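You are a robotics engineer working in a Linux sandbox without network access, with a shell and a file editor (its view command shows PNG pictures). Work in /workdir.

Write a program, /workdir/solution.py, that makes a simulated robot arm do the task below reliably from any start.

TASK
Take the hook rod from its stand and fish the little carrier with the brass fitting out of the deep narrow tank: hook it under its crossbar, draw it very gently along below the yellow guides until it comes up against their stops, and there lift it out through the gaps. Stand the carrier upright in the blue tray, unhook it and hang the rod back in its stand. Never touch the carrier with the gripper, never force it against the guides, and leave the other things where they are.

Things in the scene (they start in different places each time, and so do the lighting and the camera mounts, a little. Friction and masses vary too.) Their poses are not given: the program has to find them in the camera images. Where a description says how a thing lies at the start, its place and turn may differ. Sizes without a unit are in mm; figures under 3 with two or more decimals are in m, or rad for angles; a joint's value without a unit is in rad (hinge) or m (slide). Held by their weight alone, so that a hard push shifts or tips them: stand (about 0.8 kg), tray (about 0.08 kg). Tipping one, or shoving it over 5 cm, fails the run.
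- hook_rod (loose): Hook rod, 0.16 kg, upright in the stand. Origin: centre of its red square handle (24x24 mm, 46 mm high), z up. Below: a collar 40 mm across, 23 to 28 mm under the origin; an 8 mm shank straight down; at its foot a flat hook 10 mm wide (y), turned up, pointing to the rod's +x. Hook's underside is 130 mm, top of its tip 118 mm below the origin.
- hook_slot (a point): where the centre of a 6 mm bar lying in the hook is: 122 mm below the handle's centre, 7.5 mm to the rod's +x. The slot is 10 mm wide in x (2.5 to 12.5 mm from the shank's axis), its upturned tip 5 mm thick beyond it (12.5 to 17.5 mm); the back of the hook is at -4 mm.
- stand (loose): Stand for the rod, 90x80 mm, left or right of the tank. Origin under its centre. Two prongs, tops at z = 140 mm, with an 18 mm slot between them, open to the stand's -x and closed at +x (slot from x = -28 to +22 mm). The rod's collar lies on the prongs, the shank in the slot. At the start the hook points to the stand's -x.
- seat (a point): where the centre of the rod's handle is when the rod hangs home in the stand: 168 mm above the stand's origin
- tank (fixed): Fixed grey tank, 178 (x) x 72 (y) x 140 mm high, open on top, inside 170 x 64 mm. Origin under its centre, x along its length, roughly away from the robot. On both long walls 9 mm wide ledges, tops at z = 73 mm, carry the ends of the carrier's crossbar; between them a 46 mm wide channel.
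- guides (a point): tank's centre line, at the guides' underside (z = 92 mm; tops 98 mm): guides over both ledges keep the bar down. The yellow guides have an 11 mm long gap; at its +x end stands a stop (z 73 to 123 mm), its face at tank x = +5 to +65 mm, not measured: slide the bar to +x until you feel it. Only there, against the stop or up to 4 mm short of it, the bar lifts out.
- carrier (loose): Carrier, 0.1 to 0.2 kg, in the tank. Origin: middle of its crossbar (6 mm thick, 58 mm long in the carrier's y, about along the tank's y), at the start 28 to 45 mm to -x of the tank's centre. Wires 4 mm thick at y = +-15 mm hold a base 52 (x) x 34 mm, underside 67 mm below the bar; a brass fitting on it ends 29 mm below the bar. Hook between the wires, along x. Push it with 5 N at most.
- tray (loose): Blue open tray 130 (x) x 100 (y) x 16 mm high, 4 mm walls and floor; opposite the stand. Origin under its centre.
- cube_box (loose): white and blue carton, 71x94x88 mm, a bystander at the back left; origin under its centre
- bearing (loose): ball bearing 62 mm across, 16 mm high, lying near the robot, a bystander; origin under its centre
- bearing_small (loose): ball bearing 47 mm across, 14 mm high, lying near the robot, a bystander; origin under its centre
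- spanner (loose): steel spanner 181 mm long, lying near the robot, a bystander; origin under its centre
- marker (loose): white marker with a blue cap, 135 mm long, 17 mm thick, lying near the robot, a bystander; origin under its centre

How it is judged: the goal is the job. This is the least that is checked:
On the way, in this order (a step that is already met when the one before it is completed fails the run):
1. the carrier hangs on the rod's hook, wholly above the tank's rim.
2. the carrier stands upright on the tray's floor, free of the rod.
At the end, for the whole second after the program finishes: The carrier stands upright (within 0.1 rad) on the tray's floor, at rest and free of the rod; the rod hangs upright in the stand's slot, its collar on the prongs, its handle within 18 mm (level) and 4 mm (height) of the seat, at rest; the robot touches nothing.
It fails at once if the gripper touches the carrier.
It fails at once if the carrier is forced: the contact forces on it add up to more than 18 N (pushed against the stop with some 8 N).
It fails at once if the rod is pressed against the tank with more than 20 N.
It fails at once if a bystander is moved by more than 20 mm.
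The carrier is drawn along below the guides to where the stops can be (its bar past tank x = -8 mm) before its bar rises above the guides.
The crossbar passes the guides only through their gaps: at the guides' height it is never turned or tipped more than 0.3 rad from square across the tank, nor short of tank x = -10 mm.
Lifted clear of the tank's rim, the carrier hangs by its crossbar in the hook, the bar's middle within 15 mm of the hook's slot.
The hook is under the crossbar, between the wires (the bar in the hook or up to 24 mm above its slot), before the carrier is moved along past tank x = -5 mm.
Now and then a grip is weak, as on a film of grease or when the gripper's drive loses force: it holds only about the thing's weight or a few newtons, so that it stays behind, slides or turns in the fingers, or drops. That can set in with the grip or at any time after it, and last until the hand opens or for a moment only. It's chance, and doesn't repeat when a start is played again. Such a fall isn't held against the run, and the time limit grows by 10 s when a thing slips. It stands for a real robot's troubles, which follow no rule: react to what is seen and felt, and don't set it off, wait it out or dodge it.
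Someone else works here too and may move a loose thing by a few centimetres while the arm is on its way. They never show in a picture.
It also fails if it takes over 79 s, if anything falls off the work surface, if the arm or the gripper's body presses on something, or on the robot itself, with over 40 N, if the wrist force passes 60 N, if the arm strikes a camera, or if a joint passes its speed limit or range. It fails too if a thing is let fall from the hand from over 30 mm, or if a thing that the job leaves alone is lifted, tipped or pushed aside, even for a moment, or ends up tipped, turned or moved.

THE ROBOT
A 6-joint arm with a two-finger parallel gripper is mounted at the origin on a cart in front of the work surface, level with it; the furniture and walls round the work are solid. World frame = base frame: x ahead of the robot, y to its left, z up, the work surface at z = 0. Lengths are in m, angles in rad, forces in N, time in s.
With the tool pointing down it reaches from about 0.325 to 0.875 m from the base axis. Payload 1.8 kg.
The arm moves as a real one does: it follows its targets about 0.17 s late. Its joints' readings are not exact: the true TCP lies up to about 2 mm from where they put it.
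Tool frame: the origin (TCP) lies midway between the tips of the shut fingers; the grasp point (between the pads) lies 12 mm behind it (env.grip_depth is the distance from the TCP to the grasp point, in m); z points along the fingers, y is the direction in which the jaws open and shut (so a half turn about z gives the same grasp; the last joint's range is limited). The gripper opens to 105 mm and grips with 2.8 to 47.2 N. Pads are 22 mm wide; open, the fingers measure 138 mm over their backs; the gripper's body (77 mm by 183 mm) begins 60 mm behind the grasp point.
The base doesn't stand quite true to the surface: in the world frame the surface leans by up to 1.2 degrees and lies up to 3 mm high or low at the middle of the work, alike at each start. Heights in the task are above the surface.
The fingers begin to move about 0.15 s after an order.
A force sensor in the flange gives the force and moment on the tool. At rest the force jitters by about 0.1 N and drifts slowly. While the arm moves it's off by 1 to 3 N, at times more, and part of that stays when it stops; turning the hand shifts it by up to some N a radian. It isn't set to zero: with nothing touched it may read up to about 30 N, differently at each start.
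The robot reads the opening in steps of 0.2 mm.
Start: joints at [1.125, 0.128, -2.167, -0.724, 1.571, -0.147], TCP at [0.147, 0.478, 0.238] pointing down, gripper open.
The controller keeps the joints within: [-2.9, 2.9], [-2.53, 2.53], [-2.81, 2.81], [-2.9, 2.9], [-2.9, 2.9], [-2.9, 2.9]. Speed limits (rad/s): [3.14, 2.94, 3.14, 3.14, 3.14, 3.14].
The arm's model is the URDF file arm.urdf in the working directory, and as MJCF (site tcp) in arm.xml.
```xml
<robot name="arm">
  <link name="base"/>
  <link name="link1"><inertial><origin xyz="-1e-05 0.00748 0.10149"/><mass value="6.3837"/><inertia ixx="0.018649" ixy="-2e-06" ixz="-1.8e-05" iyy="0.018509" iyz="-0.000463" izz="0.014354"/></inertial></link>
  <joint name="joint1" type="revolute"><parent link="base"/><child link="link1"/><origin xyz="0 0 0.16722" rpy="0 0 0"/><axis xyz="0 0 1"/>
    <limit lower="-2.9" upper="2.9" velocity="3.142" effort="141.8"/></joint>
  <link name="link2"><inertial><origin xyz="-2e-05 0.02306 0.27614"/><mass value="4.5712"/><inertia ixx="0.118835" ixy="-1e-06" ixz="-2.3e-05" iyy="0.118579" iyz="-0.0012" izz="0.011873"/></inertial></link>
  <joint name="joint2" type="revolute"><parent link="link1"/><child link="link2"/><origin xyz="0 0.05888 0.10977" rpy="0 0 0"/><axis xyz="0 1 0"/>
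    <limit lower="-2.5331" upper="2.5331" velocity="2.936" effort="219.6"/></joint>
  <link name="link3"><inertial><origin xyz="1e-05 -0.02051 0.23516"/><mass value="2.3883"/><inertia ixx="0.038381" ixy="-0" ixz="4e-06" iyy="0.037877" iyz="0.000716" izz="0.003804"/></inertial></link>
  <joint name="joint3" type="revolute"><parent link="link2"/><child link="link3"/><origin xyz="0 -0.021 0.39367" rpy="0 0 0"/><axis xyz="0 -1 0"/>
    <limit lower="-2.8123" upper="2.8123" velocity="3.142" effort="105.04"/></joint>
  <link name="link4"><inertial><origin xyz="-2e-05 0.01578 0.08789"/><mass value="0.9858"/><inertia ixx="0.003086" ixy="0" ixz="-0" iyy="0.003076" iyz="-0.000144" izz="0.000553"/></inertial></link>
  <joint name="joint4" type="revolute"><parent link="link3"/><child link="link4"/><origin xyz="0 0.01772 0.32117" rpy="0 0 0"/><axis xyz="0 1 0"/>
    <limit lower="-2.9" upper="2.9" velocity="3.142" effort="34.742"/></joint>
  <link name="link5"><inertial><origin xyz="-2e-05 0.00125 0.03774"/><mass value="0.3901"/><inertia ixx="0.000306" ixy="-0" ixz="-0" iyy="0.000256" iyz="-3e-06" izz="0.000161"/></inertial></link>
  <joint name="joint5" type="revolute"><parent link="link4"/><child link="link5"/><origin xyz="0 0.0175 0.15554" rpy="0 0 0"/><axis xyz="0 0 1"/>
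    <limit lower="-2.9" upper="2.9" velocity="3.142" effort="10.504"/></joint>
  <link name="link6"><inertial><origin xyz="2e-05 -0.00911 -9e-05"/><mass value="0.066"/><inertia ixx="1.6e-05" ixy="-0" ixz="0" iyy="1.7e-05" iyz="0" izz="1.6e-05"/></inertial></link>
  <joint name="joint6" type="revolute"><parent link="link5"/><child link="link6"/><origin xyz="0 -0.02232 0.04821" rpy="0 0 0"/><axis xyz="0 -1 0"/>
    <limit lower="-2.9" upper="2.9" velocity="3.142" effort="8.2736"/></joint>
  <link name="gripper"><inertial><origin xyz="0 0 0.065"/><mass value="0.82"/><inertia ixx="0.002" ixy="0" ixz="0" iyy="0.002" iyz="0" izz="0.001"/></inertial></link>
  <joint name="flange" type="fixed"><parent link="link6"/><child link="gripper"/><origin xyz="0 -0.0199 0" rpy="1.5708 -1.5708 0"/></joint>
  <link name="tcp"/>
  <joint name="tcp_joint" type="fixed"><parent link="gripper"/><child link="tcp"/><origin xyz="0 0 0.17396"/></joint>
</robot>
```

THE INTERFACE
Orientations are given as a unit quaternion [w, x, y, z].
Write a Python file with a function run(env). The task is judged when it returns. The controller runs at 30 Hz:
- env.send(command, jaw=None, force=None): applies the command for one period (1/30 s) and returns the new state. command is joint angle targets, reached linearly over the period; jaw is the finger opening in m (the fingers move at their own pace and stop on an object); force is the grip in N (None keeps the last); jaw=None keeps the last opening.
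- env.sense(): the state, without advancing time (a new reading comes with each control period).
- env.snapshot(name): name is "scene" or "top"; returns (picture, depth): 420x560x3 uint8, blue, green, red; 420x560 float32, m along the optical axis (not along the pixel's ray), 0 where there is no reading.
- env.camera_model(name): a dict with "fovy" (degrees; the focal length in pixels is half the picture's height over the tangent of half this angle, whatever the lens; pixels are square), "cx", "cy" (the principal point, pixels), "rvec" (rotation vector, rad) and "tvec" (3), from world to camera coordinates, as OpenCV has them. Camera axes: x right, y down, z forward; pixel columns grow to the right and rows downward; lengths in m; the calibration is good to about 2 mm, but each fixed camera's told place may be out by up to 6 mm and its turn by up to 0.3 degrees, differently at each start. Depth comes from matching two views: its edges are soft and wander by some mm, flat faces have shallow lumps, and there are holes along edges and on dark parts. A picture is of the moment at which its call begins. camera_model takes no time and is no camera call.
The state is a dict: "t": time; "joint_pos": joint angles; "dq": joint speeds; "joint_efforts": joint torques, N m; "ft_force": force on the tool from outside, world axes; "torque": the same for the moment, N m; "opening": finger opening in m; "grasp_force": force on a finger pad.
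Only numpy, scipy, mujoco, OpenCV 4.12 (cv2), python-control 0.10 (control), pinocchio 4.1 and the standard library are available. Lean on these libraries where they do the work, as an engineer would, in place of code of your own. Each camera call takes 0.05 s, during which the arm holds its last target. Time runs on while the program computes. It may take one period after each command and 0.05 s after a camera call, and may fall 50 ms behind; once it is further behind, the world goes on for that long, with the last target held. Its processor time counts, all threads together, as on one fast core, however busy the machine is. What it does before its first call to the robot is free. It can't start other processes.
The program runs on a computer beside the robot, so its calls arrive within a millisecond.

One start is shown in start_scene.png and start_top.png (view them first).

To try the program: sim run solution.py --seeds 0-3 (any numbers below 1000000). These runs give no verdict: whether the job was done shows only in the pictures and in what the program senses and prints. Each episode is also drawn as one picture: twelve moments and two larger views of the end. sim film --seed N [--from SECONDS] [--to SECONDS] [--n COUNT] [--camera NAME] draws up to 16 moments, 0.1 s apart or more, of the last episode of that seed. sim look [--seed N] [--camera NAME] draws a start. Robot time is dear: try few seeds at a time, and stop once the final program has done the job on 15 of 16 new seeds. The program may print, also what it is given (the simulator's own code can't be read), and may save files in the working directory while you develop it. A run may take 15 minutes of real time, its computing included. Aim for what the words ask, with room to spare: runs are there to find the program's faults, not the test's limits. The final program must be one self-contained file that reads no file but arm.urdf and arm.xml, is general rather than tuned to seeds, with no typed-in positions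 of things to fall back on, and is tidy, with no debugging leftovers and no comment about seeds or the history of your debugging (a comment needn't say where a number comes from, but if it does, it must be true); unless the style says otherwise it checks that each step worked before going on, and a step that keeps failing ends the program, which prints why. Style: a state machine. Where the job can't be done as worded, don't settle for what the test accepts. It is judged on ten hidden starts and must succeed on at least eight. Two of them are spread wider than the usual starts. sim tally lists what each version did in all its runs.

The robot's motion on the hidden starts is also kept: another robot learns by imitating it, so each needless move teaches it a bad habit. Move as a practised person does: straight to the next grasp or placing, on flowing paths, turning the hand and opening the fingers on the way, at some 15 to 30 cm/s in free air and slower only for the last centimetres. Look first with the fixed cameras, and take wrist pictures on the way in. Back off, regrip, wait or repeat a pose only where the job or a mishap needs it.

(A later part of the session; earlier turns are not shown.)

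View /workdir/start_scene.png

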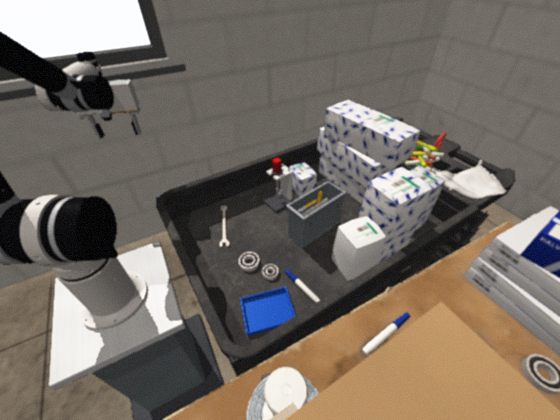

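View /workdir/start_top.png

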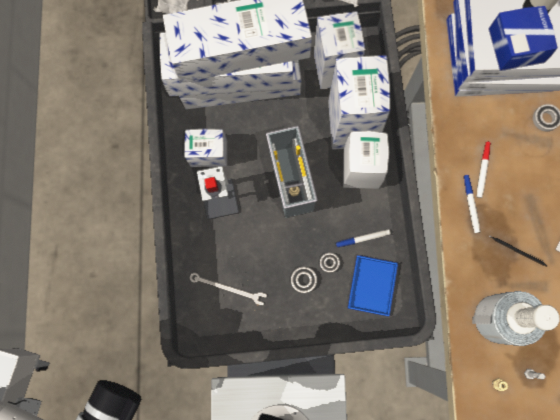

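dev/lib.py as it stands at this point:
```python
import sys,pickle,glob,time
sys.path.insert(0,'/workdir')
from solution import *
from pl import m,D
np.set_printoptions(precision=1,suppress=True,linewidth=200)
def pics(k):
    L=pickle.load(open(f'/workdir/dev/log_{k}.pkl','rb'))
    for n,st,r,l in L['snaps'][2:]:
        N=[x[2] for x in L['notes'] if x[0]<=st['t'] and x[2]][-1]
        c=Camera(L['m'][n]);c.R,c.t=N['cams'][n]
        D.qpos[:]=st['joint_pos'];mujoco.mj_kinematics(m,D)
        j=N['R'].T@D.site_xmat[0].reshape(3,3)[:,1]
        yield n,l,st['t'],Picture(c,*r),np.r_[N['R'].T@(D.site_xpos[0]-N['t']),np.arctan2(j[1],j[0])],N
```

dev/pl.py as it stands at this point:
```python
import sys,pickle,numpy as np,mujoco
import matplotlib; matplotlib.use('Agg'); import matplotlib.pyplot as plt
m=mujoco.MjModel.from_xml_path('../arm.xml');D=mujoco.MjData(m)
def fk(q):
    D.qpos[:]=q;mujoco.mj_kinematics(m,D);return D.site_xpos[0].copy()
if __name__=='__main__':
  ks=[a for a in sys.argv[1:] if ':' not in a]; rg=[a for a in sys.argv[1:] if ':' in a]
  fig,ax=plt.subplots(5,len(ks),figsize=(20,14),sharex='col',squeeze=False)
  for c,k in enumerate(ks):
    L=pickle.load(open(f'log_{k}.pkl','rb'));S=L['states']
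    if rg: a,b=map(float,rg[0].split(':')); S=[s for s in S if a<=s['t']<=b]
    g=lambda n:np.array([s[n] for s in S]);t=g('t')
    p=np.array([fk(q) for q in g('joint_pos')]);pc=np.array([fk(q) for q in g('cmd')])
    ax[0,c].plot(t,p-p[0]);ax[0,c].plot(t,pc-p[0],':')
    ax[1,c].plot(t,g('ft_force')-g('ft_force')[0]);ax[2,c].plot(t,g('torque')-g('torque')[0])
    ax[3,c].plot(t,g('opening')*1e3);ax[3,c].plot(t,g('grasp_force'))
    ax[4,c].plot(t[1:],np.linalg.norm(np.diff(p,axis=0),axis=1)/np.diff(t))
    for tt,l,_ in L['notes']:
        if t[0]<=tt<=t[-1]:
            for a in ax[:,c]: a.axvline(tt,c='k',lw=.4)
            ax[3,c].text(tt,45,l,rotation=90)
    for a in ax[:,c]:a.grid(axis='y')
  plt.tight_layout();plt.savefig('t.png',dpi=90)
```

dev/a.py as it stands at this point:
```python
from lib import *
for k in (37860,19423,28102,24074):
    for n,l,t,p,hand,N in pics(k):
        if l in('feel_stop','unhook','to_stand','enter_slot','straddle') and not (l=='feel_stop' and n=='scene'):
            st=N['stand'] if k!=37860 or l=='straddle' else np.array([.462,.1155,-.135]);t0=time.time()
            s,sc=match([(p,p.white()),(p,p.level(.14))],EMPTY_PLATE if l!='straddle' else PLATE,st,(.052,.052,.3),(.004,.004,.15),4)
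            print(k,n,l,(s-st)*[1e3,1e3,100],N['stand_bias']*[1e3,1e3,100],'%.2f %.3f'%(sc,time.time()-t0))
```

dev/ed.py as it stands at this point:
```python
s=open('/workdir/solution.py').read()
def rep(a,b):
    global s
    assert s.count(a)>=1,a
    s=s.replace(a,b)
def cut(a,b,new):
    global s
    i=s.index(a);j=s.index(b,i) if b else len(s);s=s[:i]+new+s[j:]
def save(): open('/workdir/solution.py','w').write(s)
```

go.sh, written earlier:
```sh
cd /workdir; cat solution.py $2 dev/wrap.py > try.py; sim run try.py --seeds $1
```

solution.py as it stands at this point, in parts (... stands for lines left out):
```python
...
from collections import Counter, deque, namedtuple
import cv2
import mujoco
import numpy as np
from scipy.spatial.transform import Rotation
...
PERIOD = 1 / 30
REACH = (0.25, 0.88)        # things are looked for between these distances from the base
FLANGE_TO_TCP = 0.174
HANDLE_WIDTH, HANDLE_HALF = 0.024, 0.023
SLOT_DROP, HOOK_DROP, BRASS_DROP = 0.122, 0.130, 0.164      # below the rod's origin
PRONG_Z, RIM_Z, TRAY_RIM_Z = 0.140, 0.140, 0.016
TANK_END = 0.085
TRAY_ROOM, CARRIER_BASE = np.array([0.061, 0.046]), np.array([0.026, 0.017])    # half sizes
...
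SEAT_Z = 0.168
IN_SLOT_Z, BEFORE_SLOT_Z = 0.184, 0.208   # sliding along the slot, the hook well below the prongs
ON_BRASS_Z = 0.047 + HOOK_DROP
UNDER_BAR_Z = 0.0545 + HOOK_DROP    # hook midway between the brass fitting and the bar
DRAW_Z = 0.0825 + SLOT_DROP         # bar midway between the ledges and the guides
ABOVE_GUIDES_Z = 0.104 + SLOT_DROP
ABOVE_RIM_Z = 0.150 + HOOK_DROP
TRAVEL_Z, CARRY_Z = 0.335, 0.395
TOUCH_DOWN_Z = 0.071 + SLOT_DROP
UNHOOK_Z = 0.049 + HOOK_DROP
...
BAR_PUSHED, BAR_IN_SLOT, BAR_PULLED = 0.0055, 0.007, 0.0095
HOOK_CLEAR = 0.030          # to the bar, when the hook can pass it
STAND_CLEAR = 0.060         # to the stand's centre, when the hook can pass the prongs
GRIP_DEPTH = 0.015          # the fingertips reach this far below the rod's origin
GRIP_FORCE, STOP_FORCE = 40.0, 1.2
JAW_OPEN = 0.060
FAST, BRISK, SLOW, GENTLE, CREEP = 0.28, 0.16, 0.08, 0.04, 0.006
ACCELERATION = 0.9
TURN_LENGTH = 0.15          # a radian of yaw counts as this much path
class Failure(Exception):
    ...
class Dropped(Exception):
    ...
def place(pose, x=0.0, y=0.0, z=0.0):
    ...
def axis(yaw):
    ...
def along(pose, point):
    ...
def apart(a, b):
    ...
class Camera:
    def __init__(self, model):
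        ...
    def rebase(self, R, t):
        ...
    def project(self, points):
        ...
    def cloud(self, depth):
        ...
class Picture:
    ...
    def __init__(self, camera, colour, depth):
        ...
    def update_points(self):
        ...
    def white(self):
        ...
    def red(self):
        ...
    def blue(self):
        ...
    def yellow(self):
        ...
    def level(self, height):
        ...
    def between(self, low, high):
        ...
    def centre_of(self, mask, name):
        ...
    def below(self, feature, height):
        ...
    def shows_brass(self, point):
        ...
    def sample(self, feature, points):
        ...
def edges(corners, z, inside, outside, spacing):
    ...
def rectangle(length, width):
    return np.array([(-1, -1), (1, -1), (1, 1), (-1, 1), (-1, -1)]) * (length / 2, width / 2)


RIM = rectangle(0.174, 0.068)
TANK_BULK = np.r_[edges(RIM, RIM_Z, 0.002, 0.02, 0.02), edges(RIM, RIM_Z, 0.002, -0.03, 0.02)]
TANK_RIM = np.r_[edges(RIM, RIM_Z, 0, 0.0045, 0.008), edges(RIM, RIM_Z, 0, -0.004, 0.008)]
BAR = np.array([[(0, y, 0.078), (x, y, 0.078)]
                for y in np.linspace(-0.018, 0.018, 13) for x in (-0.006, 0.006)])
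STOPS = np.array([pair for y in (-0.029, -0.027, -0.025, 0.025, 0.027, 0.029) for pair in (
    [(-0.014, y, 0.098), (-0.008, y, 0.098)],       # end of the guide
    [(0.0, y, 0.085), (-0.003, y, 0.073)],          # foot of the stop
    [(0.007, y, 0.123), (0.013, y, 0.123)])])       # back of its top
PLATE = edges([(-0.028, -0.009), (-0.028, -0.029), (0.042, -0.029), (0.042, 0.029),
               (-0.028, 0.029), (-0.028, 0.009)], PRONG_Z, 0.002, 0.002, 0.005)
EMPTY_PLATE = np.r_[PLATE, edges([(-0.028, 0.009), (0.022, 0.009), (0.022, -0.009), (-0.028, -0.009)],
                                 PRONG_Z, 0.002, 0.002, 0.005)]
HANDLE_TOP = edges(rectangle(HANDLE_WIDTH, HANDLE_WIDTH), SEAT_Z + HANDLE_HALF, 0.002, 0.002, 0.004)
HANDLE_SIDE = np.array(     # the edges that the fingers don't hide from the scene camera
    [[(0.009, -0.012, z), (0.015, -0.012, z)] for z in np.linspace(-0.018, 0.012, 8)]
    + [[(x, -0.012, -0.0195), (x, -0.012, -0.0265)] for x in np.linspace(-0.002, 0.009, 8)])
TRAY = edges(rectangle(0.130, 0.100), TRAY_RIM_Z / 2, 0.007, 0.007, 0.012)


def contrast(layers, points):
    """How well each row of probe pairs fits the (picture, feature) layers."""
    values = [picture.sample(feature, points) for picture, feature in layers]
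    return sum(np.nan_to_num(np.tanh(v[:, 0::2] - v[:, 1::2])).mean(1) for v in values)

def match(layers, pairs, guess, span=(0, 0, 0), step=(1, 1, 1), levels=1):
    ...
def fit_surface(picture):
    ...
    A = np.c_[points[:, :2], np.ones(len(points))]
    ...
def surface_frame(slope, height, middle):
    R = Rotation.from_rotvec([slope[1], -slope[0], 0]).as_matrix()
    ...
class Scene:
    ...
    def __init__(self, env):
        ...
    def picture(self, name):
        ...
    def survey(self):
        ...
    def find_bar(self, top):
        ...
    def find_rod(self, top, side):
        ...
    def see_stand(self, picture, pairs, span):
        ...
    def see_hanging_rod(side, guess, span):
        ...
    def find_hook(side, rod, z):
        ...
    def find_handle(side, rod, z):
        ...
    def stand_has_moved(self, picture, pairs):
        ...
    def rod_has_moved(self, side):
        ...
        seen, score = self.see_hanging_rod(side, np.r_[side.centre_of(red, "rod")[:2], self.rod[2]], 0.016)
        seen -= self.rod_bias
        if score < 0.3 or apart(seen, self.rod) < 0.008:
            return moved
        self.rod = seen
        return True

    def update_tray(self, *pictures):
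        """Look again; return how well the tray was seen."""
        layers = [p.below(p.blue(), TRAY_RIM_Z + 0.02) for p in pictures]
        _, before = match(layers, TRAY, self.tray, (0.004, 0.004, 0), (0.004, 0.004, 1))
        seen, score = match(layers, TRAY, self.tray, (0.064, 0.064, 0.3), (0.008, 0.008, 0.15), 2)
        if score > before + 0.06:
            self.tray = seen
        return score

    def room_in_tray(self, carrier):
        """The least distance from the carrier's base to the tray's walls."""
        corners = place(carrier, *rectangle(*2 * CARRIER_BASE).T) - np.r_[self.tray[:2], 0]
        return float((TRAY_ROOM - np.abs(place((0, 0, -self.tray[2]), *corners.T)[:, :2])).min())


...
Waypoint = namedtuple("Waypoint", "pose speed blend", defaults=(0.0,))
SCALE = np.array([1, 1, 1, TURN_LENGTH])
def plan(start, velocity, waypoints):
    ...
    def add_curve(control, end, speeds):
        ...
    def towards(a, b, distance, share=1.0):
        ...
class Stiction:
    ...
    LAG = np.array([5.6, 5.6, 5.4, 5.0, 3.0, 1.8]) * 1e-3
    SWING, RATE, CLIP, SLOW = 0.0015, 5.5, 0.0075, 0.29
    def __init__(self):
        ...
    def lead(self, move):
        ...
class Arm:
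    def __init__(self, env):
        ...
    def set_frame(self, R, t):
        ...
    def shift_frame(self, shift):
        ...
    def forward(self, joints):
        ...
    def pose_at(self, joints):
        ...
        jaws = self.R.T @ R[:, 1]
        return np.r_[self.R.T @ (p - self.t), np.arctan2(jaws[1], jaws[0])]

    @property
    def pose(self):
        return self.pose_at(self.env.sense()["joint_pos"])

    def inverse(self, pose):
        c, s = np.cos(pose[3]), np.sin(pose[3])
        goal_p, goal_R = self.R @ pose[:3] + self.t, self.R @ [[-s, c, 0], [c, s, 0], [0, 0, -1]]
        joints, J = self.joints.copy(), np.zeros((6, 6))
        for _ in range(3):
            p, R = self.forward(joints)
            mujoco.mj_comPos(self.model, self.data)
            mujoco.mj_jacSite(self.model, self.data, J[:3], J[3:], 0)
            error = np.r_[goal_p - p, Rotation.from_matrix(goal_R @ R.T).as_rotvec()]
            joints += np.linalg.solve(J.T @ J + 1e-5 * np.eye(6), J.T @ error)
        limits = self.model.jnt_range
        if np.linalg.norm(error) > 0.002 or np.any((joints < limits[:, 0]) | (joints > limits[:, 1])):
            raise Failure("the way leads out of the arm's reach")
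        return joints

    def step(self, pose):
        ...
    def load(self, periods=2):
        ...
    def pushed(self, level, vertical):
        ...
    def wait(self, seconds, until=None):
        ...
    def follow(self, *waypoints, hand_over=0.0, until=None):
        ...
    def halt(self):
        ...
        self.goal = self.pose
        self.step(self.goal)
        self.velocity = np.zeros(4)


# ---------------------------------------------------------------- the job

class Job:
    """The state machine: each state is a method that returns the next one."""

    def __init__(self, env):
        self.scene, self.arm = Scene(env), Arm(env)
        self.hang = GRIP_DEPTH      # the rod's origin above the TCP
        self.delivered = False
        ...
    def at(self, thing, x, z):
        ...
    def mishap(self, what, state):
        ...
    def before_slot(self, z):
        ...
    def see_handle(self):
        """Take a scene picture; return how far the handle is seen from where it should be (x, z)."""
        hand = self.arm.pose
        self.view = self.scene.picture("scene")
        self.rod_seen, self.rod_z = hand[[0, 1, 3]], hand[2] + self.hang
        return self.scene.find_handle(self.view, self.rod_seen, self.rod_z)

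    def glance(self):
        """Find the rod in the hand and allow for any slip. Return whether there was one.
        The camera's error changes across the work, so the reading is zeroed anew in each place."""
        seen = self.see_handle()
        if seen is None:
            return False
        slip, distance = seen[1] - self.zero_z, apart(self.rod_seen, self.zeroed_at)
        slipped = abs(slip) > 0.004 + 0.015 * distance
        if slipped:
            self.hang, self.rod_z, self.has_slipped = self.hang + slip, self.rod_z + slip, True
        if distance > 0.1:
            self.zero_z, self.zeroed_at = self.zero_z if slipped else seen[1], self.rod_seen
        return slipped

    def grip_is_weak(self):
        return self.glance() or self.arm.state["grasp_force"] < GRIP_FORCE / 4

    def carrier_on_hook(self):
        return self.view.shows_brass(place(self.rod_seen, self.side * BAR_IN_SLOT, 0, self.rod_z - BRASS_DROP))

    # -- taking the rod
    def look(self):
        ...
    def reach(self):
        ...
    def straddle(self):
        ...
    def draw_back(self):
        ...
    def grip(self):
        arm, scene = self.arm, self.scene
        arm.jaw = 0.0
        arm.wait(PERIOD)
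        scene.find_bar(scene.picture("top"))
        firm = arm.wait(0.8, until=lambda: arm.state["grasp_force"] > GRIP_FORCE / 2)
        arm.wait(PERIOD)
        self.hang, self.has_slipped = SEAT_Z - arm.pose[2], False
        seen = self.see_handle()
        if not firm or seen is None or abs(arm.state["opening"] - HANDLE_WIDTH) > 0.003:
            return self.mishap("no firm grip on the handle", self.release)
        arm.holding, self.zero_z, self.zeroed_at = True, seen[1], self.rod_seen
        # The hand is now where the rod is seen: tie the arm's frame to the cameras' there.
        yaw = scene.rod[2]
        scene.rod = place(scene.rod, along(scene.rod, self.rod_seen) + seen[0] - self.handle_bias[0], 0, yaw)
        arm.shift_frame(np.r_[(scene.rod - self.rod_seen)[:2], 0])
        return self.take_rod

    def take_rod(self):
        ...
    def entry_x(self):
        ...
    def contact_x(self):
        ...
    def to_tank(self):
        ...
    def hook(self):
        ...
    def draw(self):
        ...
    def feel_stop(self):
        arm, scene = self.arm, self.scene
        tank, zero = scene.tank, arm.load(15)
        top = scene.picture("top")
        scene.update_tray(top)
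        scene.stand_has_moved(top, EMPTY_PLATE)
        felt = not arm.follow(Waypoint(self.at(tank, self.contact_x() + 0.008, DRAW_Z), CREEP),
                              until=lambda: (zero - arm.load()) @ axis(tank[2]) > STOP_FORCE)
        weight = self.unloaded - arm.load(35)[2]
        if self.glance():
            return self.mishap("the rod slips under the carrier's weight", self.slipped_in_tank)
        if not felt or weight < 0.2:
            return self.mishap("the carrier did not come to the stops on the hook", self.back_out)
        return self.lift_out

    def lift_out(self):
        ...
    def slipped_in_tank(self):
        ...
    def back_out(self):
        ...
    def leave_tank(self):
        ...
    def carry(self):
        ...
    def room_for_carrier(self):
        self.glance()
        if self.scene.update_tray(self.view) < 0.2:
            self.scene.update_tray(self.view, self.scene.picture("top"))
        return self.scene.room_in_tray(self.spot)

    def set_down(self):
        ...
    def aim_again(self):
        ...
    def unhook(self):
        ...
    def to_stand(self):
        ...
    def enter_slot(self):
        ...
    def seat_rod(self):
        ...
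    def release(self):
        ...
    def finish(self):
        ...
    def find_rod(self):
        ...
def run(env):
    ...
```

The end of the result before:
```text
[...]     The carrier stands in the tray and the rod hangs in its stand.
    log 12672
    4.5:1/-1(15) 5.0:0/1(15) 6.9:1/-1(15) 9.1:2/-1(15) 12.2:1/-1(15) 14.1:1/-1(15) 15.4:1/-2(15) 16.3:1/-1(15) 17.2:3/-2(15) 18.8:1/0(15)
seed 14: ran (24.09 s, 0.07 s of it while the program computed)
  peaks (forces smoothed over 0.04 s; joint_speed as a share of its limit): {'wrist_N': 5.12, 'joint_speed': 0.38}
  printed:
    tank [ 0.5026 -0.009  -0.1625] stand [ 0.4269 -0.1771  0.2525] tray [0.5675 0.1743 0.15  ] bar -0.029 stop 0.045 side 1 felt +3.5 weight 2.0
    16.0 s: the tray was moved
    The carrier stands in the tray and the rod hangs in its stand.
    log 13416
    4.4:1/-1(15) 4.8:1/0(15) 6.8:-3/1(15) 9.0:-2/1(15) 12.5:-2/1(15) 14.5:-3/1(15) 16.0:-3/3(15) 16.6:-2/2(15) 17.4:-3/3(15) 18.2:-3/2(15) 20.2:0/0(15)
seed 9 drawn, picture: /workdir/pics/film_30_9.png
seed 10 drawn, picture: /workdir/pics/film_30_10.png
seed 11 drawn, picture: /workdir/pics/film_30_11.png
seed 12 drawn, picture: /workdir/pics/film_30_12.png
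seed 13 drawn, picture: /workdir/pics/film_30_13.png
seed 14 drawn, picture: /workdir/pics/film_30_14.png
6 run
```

```bash
cd /workdir/dev; cat > a.py <<'E'
from lib import *
import os
T=[]
for k in (13416,12672,19423):
    for n,l,t,p,hand,N in pics(k):
        if l in('set_down',) or (l=='feel_stop' and n=='top'):
            lay=[p.below(p.blue(),.036)];tr=N['tray']
            _,b=match(lay,TRAY,tr,(.004,.004,0),(.004,.004,1));s,sc=match(lay,TRAY,tr,(.064,.064,.3),(.008,.008,.15),2)
            print(k,n,l,t,(s-tr)*1e3,round(b,2),round(sc,2))
            X,Y=np.meshgrid(np.arange(-120,120,1)/1e3,np.arange(120,-120,-1)/1e3);pts=place(tr,X,Y,.008)
            a=p.sample(cv2.merge([p.b,p.g,p.r]),pts).astype(np.uint8);f=p.sample(lay[0][1],pts);g=np.dstack([np.clip(np.nan_to_num(f)*150,0,255)]*3).astype(np.uint8);g[np.isnan(f)]=(0,0,120)
            for im in(a,g):cv2.rectangle(im,(55,70),(185,170),(0,255,0))
            T.append(np.vstack([a,g]))
while len(T)%7:T.append(T[0]*0)
cv2.imwrite('s.png',np.vstack([np.hstack(T[i:i+7]) for i in range(0,len(T),7)]))
R=[]
for k in (13416,12672,19423,37860,34042,49734,28102,24074):
    L=pickle.load(open(f'log_{k}.pkl','rb'));S=L['states'];ts=np.array([s['t'] for s in S]);from pl import fk;z=np.array([fk(s['joint_pos'])[2] for s in S]);v=np.gradient(z,ts);o={}
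    for n,l,t,p,hand,N in pics(k):
        if n=='scene' and l in('to_tank','draw','feel_stop','lift_out','set_down','unhook'):
            o.setdefault(l in('set_down','unhook'),[]).append([np.interp(t-.02,ts,v),Scene.find_handle(p,hand[[0,1,3]],hand[2]+.015)[1]])
    for x in o.values(): R+=list(np.array(x)-np.mean(x,0))
R=np.array(R);c=np.polyfit(*R.T,1);print(c*1e3,R[:,1].std()*1e3,(R[:,1]-np.polyval(c,R[:,0])).std()*1e3)
E
python a.py;python pl.py 13416 34042
```

View /workdir/dev/s.png

View /workdir/dev/t.png

```text
13416 top feel_stop 10.4583 [0. 0. 0.] 0.9 0.9
13416 scene set_down 16.0083 [  4.3  20.8 300. ] 0.15 0.23
13416 scene set_down 16.5583 [   0.    0. -150.] 0.2 0.2
13416 top set_down 16.6083 [  -7.4  -21.4 -225. ] 0.18 0.52
13416 scene set_down 17.3583 [  -0.5   -7.8 -300. ] 0.22 0.28
12672 top feel_stop 10.5333 [-20.7 -23.4   0. ] 0.01 0.56
12672 scene set_down 15.4167 [  14.2   66.9 -300. ] 0.0 0.02
12672 top set_down 15.4667 [  0.   0. -75.] 0.24 0.25
12672 scene set_down 16.3167 [ -35.2   18.9 -300. ] 0.0 0.02
12672 top set_down 16.3667 [  4.    0.6 -75. ] 0.15 0.17
19423 top feel_stop 10.7833 [0. 0. 0.] 0.86 0.86
19423 scene set_down 16.2 [ -2.4   7.6 -75. ] 0.34 0.37
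19423 scene set_down 17.0167 [-23.5  -3.1 -75. ] 0.23 0.43
[-2.2 -0. ] 0.7963274621037415 0.7087254984535666
```

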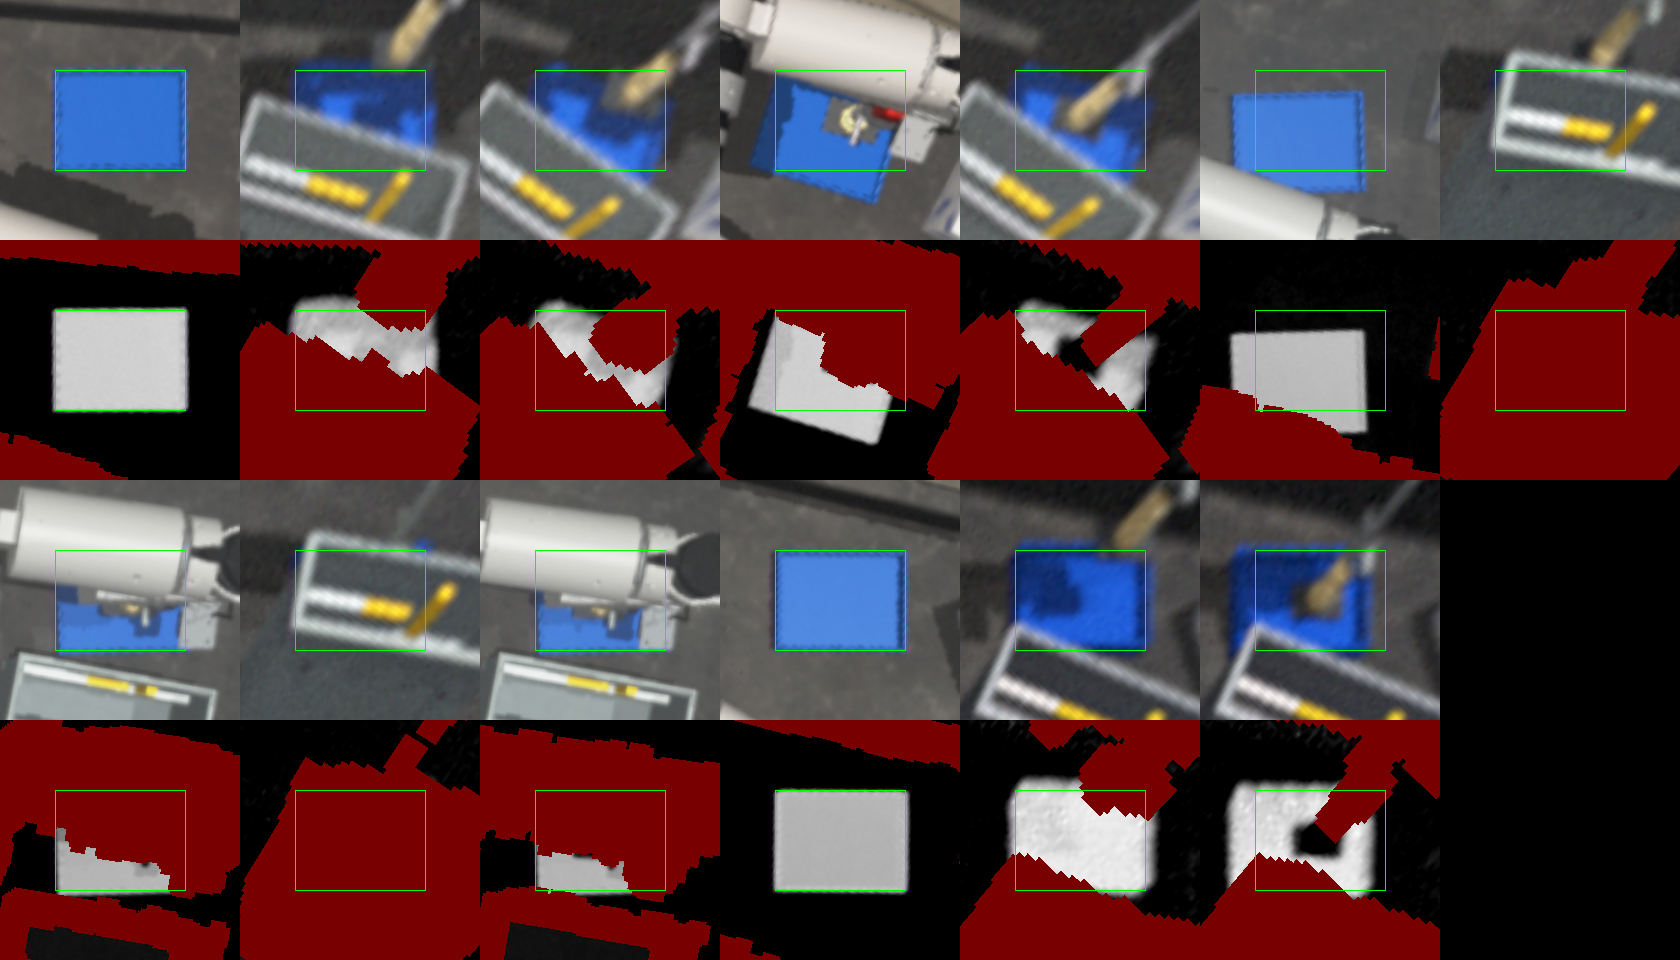

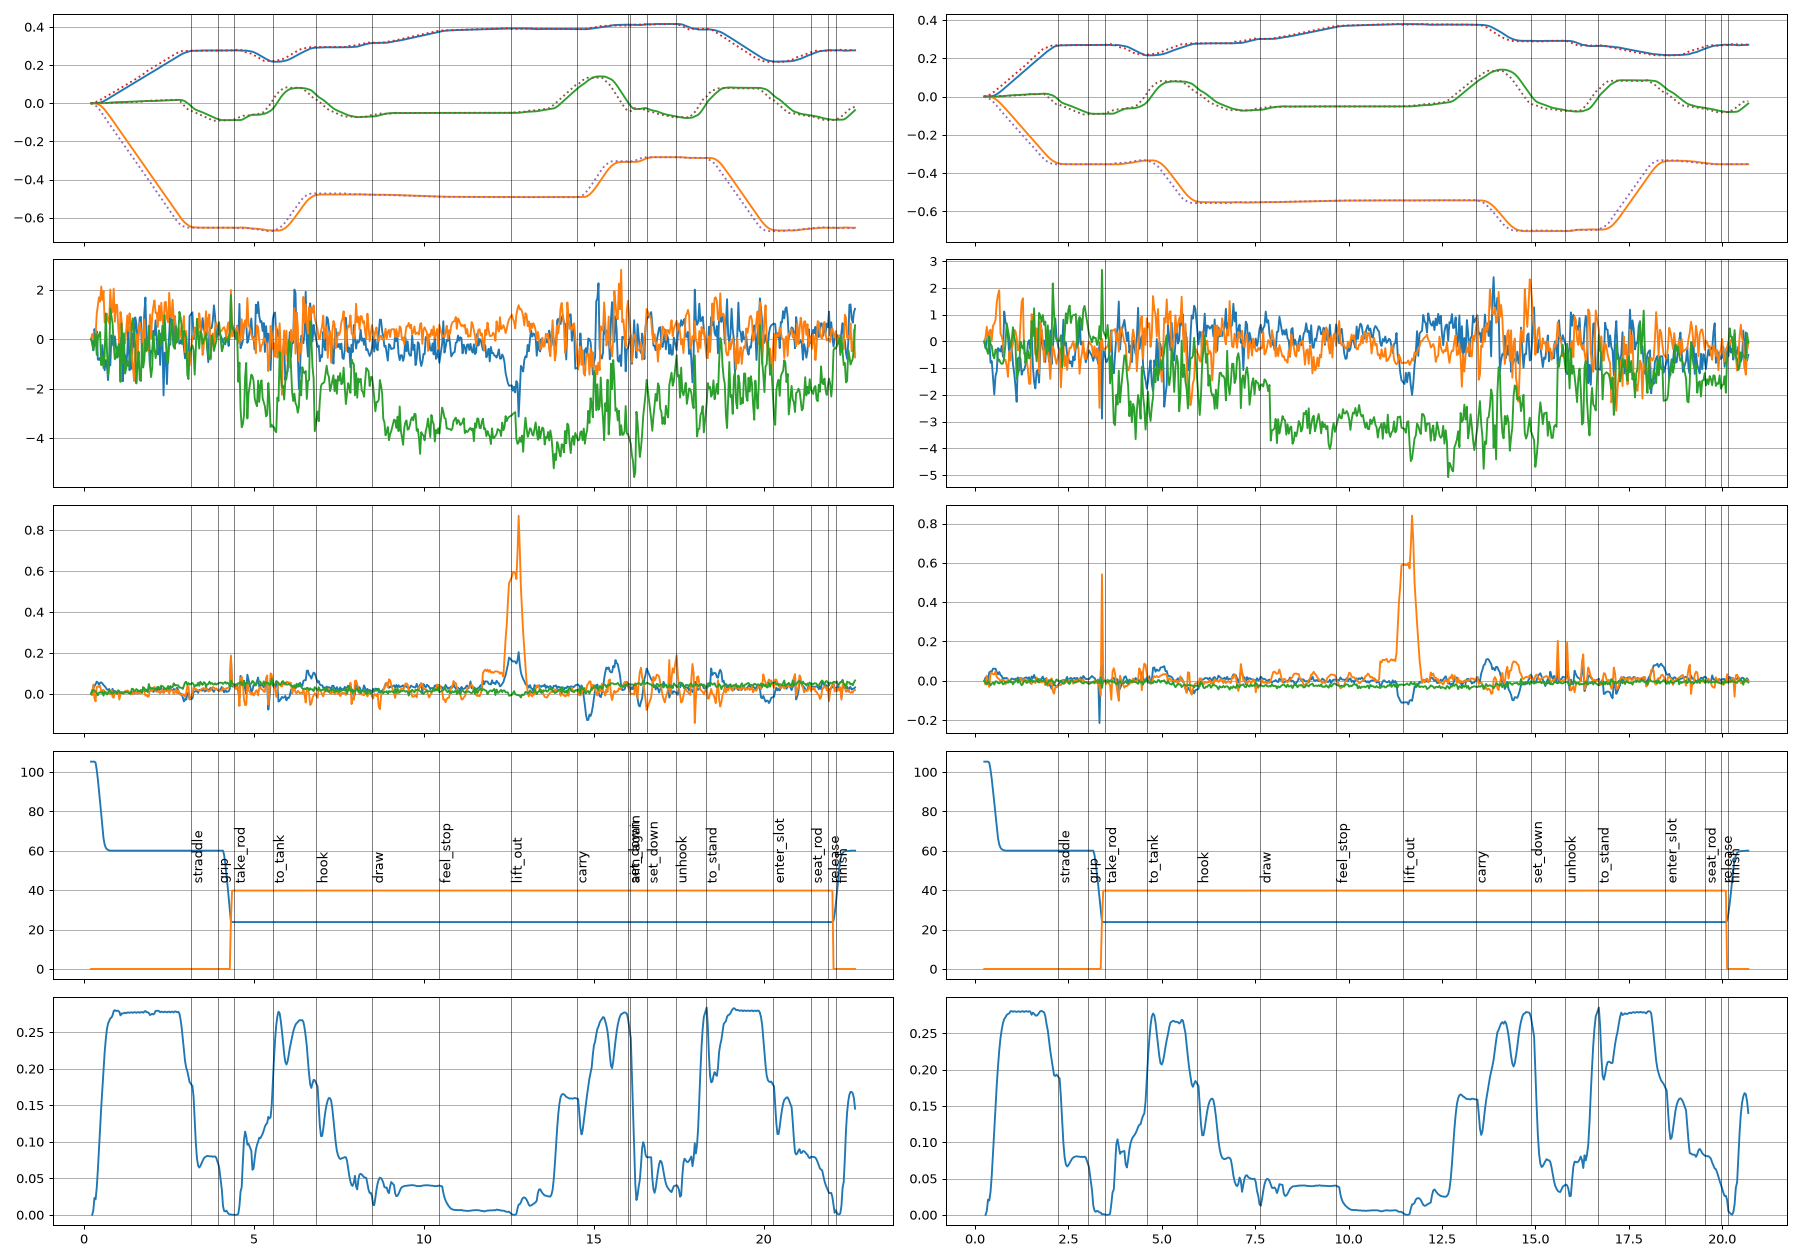

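```bash
cd /workdir/dev; python - <<'E'
from ed import *
rep('''TRAY = edges(rectangle(0.130, 0.100), TRAY_RIM_Z / 2, 0.007, 0.007, 0.012)
''','''TRAY_CORNERS = rectangle(0.130, 0.100)      # its outline: the rim on the far sides, the foot on the near ones
TRAY = np.r_[edges(TRAY_CORNERS[[1, 2, 3]], TRAY_RIM_Z, 0.006, 0.006, 0.012),
             edges(TRAY_CORNERS[[3, 0, 1]], 0.0, 0.006, 0.006, 0.012)]
''')
cut("    def update_tray(","    def room_in_tray",'''    def update_tray(self, pictures, least):
        """Look again. Return whether at least that share of the tray's outline was seen."""
        layers = [p.below(p.blue(), TRAY_RIM_Z + 0.02) for p in pictures]
        _, before = match(layers, TRAY, self.tray, (0.004, 0.004, 0), (0.004, 0.004, 1))
        seen, score = match(layers, TRAY, self.tray, (0.064, 0.064, 0.15), (0.008, 0.008, 0.15), 2)
        if score > max(least, before + 0.08):
            self.tray = seen
        return score > least

''')
rep("scene.update_tray(top)","scene.update_tray([top], 0.15)")
rep('''        if self.scene.update_tray(self.view) < 0.2:
            self.scene.update_tray(self.view, self.scene.picture("top"))
''','''        if not self.scene.update_tray([self.view], 0.4):
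            self.scene.update_tray([self.view, self.scene.picture("top")], 0.15)
''')
rep('''    def inverse(self''','''    @property
    def climb_rate(self):
        ahead = self.pose_at(self.state["joint_pos"] + PERIOD * self.state["dq"])
        return (ahead[2] - self.pose_at(self.state["joint_pos"])[2]) / PERIOD

    def inverse(self''')
cut("    def glance(","    def grip_is_weak",'''    def glance(self):
        """Find the rod in the hand and allow for any slip. Return whether there was one. The reading's
        error changes with the place and the speed, so it is zeroed anew in each place."""
        climb = self.arm.climb_rate
        seen = self.see_handle()
        if seen is None:
            return False
        slip, distance = seen[1] - self.zero.z, apart(self.rod_seen, self.zero.place)
        slipped = abs(slip) > 0.004 + 0.015 * distance + 0.012 * abs(climb - self.zero.climb)
        if slipped:
            self.hang, self.rod_z, self.has_slipped = self.hang + slip, self.rod_z + slip, True
        if distance > 0.1:
            self.zero = Reading(self.zero.z if slipped else seen[1], self.rod_seen, climb)
        return slipped

''')
rep("arm.holding, self.zero_z, self.zeroed_at = True, seen[1], self.rod_seen","arm.holding, self.zero = True, Reading(seen[1], self.rod_seen, 0.0)")
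rep("class Job:",'''Reading = namedtuple("Reading", "z place climb")


class Job:''')
rep("40.0, 1.2","40.0, 1.0")
save()
E
cat > inj.py <<'E'

# dev-only fault injection: (state, delay, periods the jaws are slack; 999 = until the program opens)
_PLAN={20246:('take_rod',0,999),26847:('draw',.9,999),15408:('to_tank',.5,2),24696:('draw',.3,2),24074:('carry',.5,2),24388:('belief',0,0)}
class _Inj:
    def __init__(s,env):
        s.env=env;s.grip_depth=env.grip_depth;s.plan=_PLAN[int(abs(env.camera_model('top')['tvec'][0])*1e6)];s.t0=None;s.n=0;s.snapshot=env.snapshot;s.sense=env.sense;s.camera_model=env.camera_model
    def note(s,l,x=None):
        s.env.note(l,x)
        if l==s.plan[0] and s.t0 is None: s.t0=s.env.sense()['t']+s.plan[1]
    def send(s,q,jaw=None,force=None):
        on=s.t0 is not None and s.env.sense()['t']>=s.t0 and s.n<s.plan[2]
        if on and jaw>.02: s.n=9999;on=False
        if on: s.n+=1;jaw=.0255
        r=dict(s.env.send(q,jaw=jaw,force=force))
        if s.n and jaw<.026 and r['opening']>.022: r['grasp_force']=40.;r['opening']=min(r['opening'],.0245) if s.n<9999 else r['opening']
        return r
_r0=run
def run(env): _r0(_Inj(env))
def _shift(job,d):
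    job.scene.stand=job.scene.stand+d;job.scene.rod=job.scene.rod+d
_lk=Job.look;_es=Job.unhook
def look(self):
    r=_lk(self)
    if self.arm.env.plan[0]=='belief': _shift(self,np.array([.015,.025,0]))
    return r
def unhook(self):
    r=_es(self)
    if self.arm.env.plan[0]=='belief': self.view.b[:]=self.view.g[:]=self.view.r[:]=0;self.view.height[:]=0;_shift(self,np.array([-.015,.025,0]))
    return r
Job.look=look;Job.unhook=unhook
E
sh go.sh 0-5 dev/inj.py 2>&1 | tail -70
```

```text
seed 0: ran (14.05 s, 0.05 s of it while the program computed)
  peaks (forces smoothed over 0.04 s; joint_speed as a share of its limit): {'wrist_N': 1.62, 'joint_speed': 0.2}
  printed:
    4.7 s: the rod stays behind
    6.8 s: no firm grip on the handle
    8.8 s: no firm grip on the handle
    10.8 s: no firm grip on the handle
    Stopped in state grip: no firm grip on the handle, again and again.
    log 20246
    4.0:3/-1(15) 4.5:-3/-18(15) 4.7:-3/-7(-2) 6.8:1/0(16) 8.8:0/0(16) 10.8:1/0(16) 12.7:1/0(16)
seed 1: ran (18.37 s, 0.05 s of it while the program computed)
  peaks (forces smoothed over 0.04 s; joint_speed as a share of its limit): {'wrist_N': 54.37, 'joint_speed': 0.37}
  printed:
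    13.1 s: the rod slips under the carrier's weight
    14.5 s: the rod slips under the carrier's weight
    15.8 s: the rod slips under the carrier's weight
    Stopped in state draw: the rod slips under the carrier's weight, again and again.
    log 26847
    4.3:2/-2(15) 4.8:1/-4(15) 6.7:2/-2(15) 9.0:2/-2(15) 13.1:-5/-33(15) 13.3:-5/-2(-15) 14.5:-6/-24(15) 14.8:-5/-2(-7) 15.8:-6/-25(15) 16.0:-6/-2(-8) 17.0:-8/-25(15)
seed 2: ran (8.09 s, 0.07 s of it while the program computed)
  peaks (forces smoothed over 0.04 s; joint_speed as a share of its limit): {'wrist_N': 3.67, 'joint_speed': 0.37}
  printed:
    5.7 s: the rod has dropped
    Stopped in state find_rod: the rod has fallen where it can't be taken again.
    log 15408
    3.6:1/-1(15) 4.1:1/0(15)
seed 3: ran (24.88 s, 0.07 s of it while the program computed)
  peaks (forces smoothed over 0.04 s; joint_speed as a share of its limit): {'wrist_N': 4.79, 'joint_speed': 0.38}; upsets: ['tray was moved 25 mm at 1.7 s']
  printed:
    9.1 s: the rod slips under the carrier's weight
    tank [ 0.5385  0.0059 -0.1375] stand [ 0.4436 -0.1866  0.055 ] tray [ 0.4349  0.1609 -0.225 ] bar -0.027 stop 0.045 side 1 felt +1.1 weight 0.7
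    The carrier stands in the tray and the rod hangs in its stand.
    log 24696
    4.4:0/-1(15) 4.9:-2/-1(15) 6.8:1/-4(15) 9.1:-1/-14(15) 9.4:-1/-22(5) 11.2:1/2(15) 14.0:-1/2(15) 16.0:-2/1(15) 17.6:2/-2(15) 18.4:2/-1(15) 19.3:2/-2(15) 21.1:-1/4(15)
seed 4: ran (17.13 s)
  peaks (forces smoothed over 0.04 s; joint_speed as a share of its limit): {'wrist_N': 4.22, 'joint_speed': 0.38}
  printed:
    tank [ 0.6295 -0.0816  0.2812] stand [ 0.5652  0.0603 -0.2975] tray [ 0.4592 -0.2151 -0.225 ] bar -0.029 stop 0.062 side 1 felt +0.7 weight 1.4
    14.7 s: the rod has dropped
    Stopped in state find_rod: the rod has fallen where it can't be taken again.
    log 24074
    3.9:-4/-1(15) 4.3:1/-2(15) 6.2:-1/-1(15) 8.5:-2/0(15) 11.9:-4/0(15) 13.8:-2/-2(15)
seed 5: ran (24.67 s, 0.05 s of it while the program computed)
  peaks (forces smoothed over 0.04 s; joint_speed as a share of its limit): {'wrist_N': 4.69, 'joint_speed': 0.31}
  printed:
    3.3 s: the rod was moved
    tank [ 0.6314 -0.0331 -0.075 ] stand [ 0.5109 -0.2347 -0.16  ] tray [ 0.5051  0.1807 -0.3   ] bar -0.039 stop 0.036 side 1 felt -1.4 weight 1.8
    20.0 s: the stand was moved
    The carrier stands in the tray and the rod hangs in its stand.
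    log 24388
    5.1:-1/-1(15) 5.6:0/-1(15) 7.6:1/-1(15) 9.8:-1/-2(15) 12.5:0/-2(15) 14.4:-1/-2(15) 16.2:-1/-2(15) 17.1:-1/-1(15) 18.0:-1/-2(15) 19.9:1/-2(15) 20.8:1/-2(15)
seed 0 drawn, picture: /workdir/pics/film_36_0.png
seed 1 drawn, picture: /workdir/pics/film_36_1.png
seed 2 drawn, picture: /workdir/pics/film_36_2.png
seed 3 drawn, picture: /workdir/pics/film_36_3.png
seed 4 drawn, picture: /workdir/pics/film_36_4.png
seed 5 drawn, picture: /workdir/pics/film_36_5.png
6 run
```

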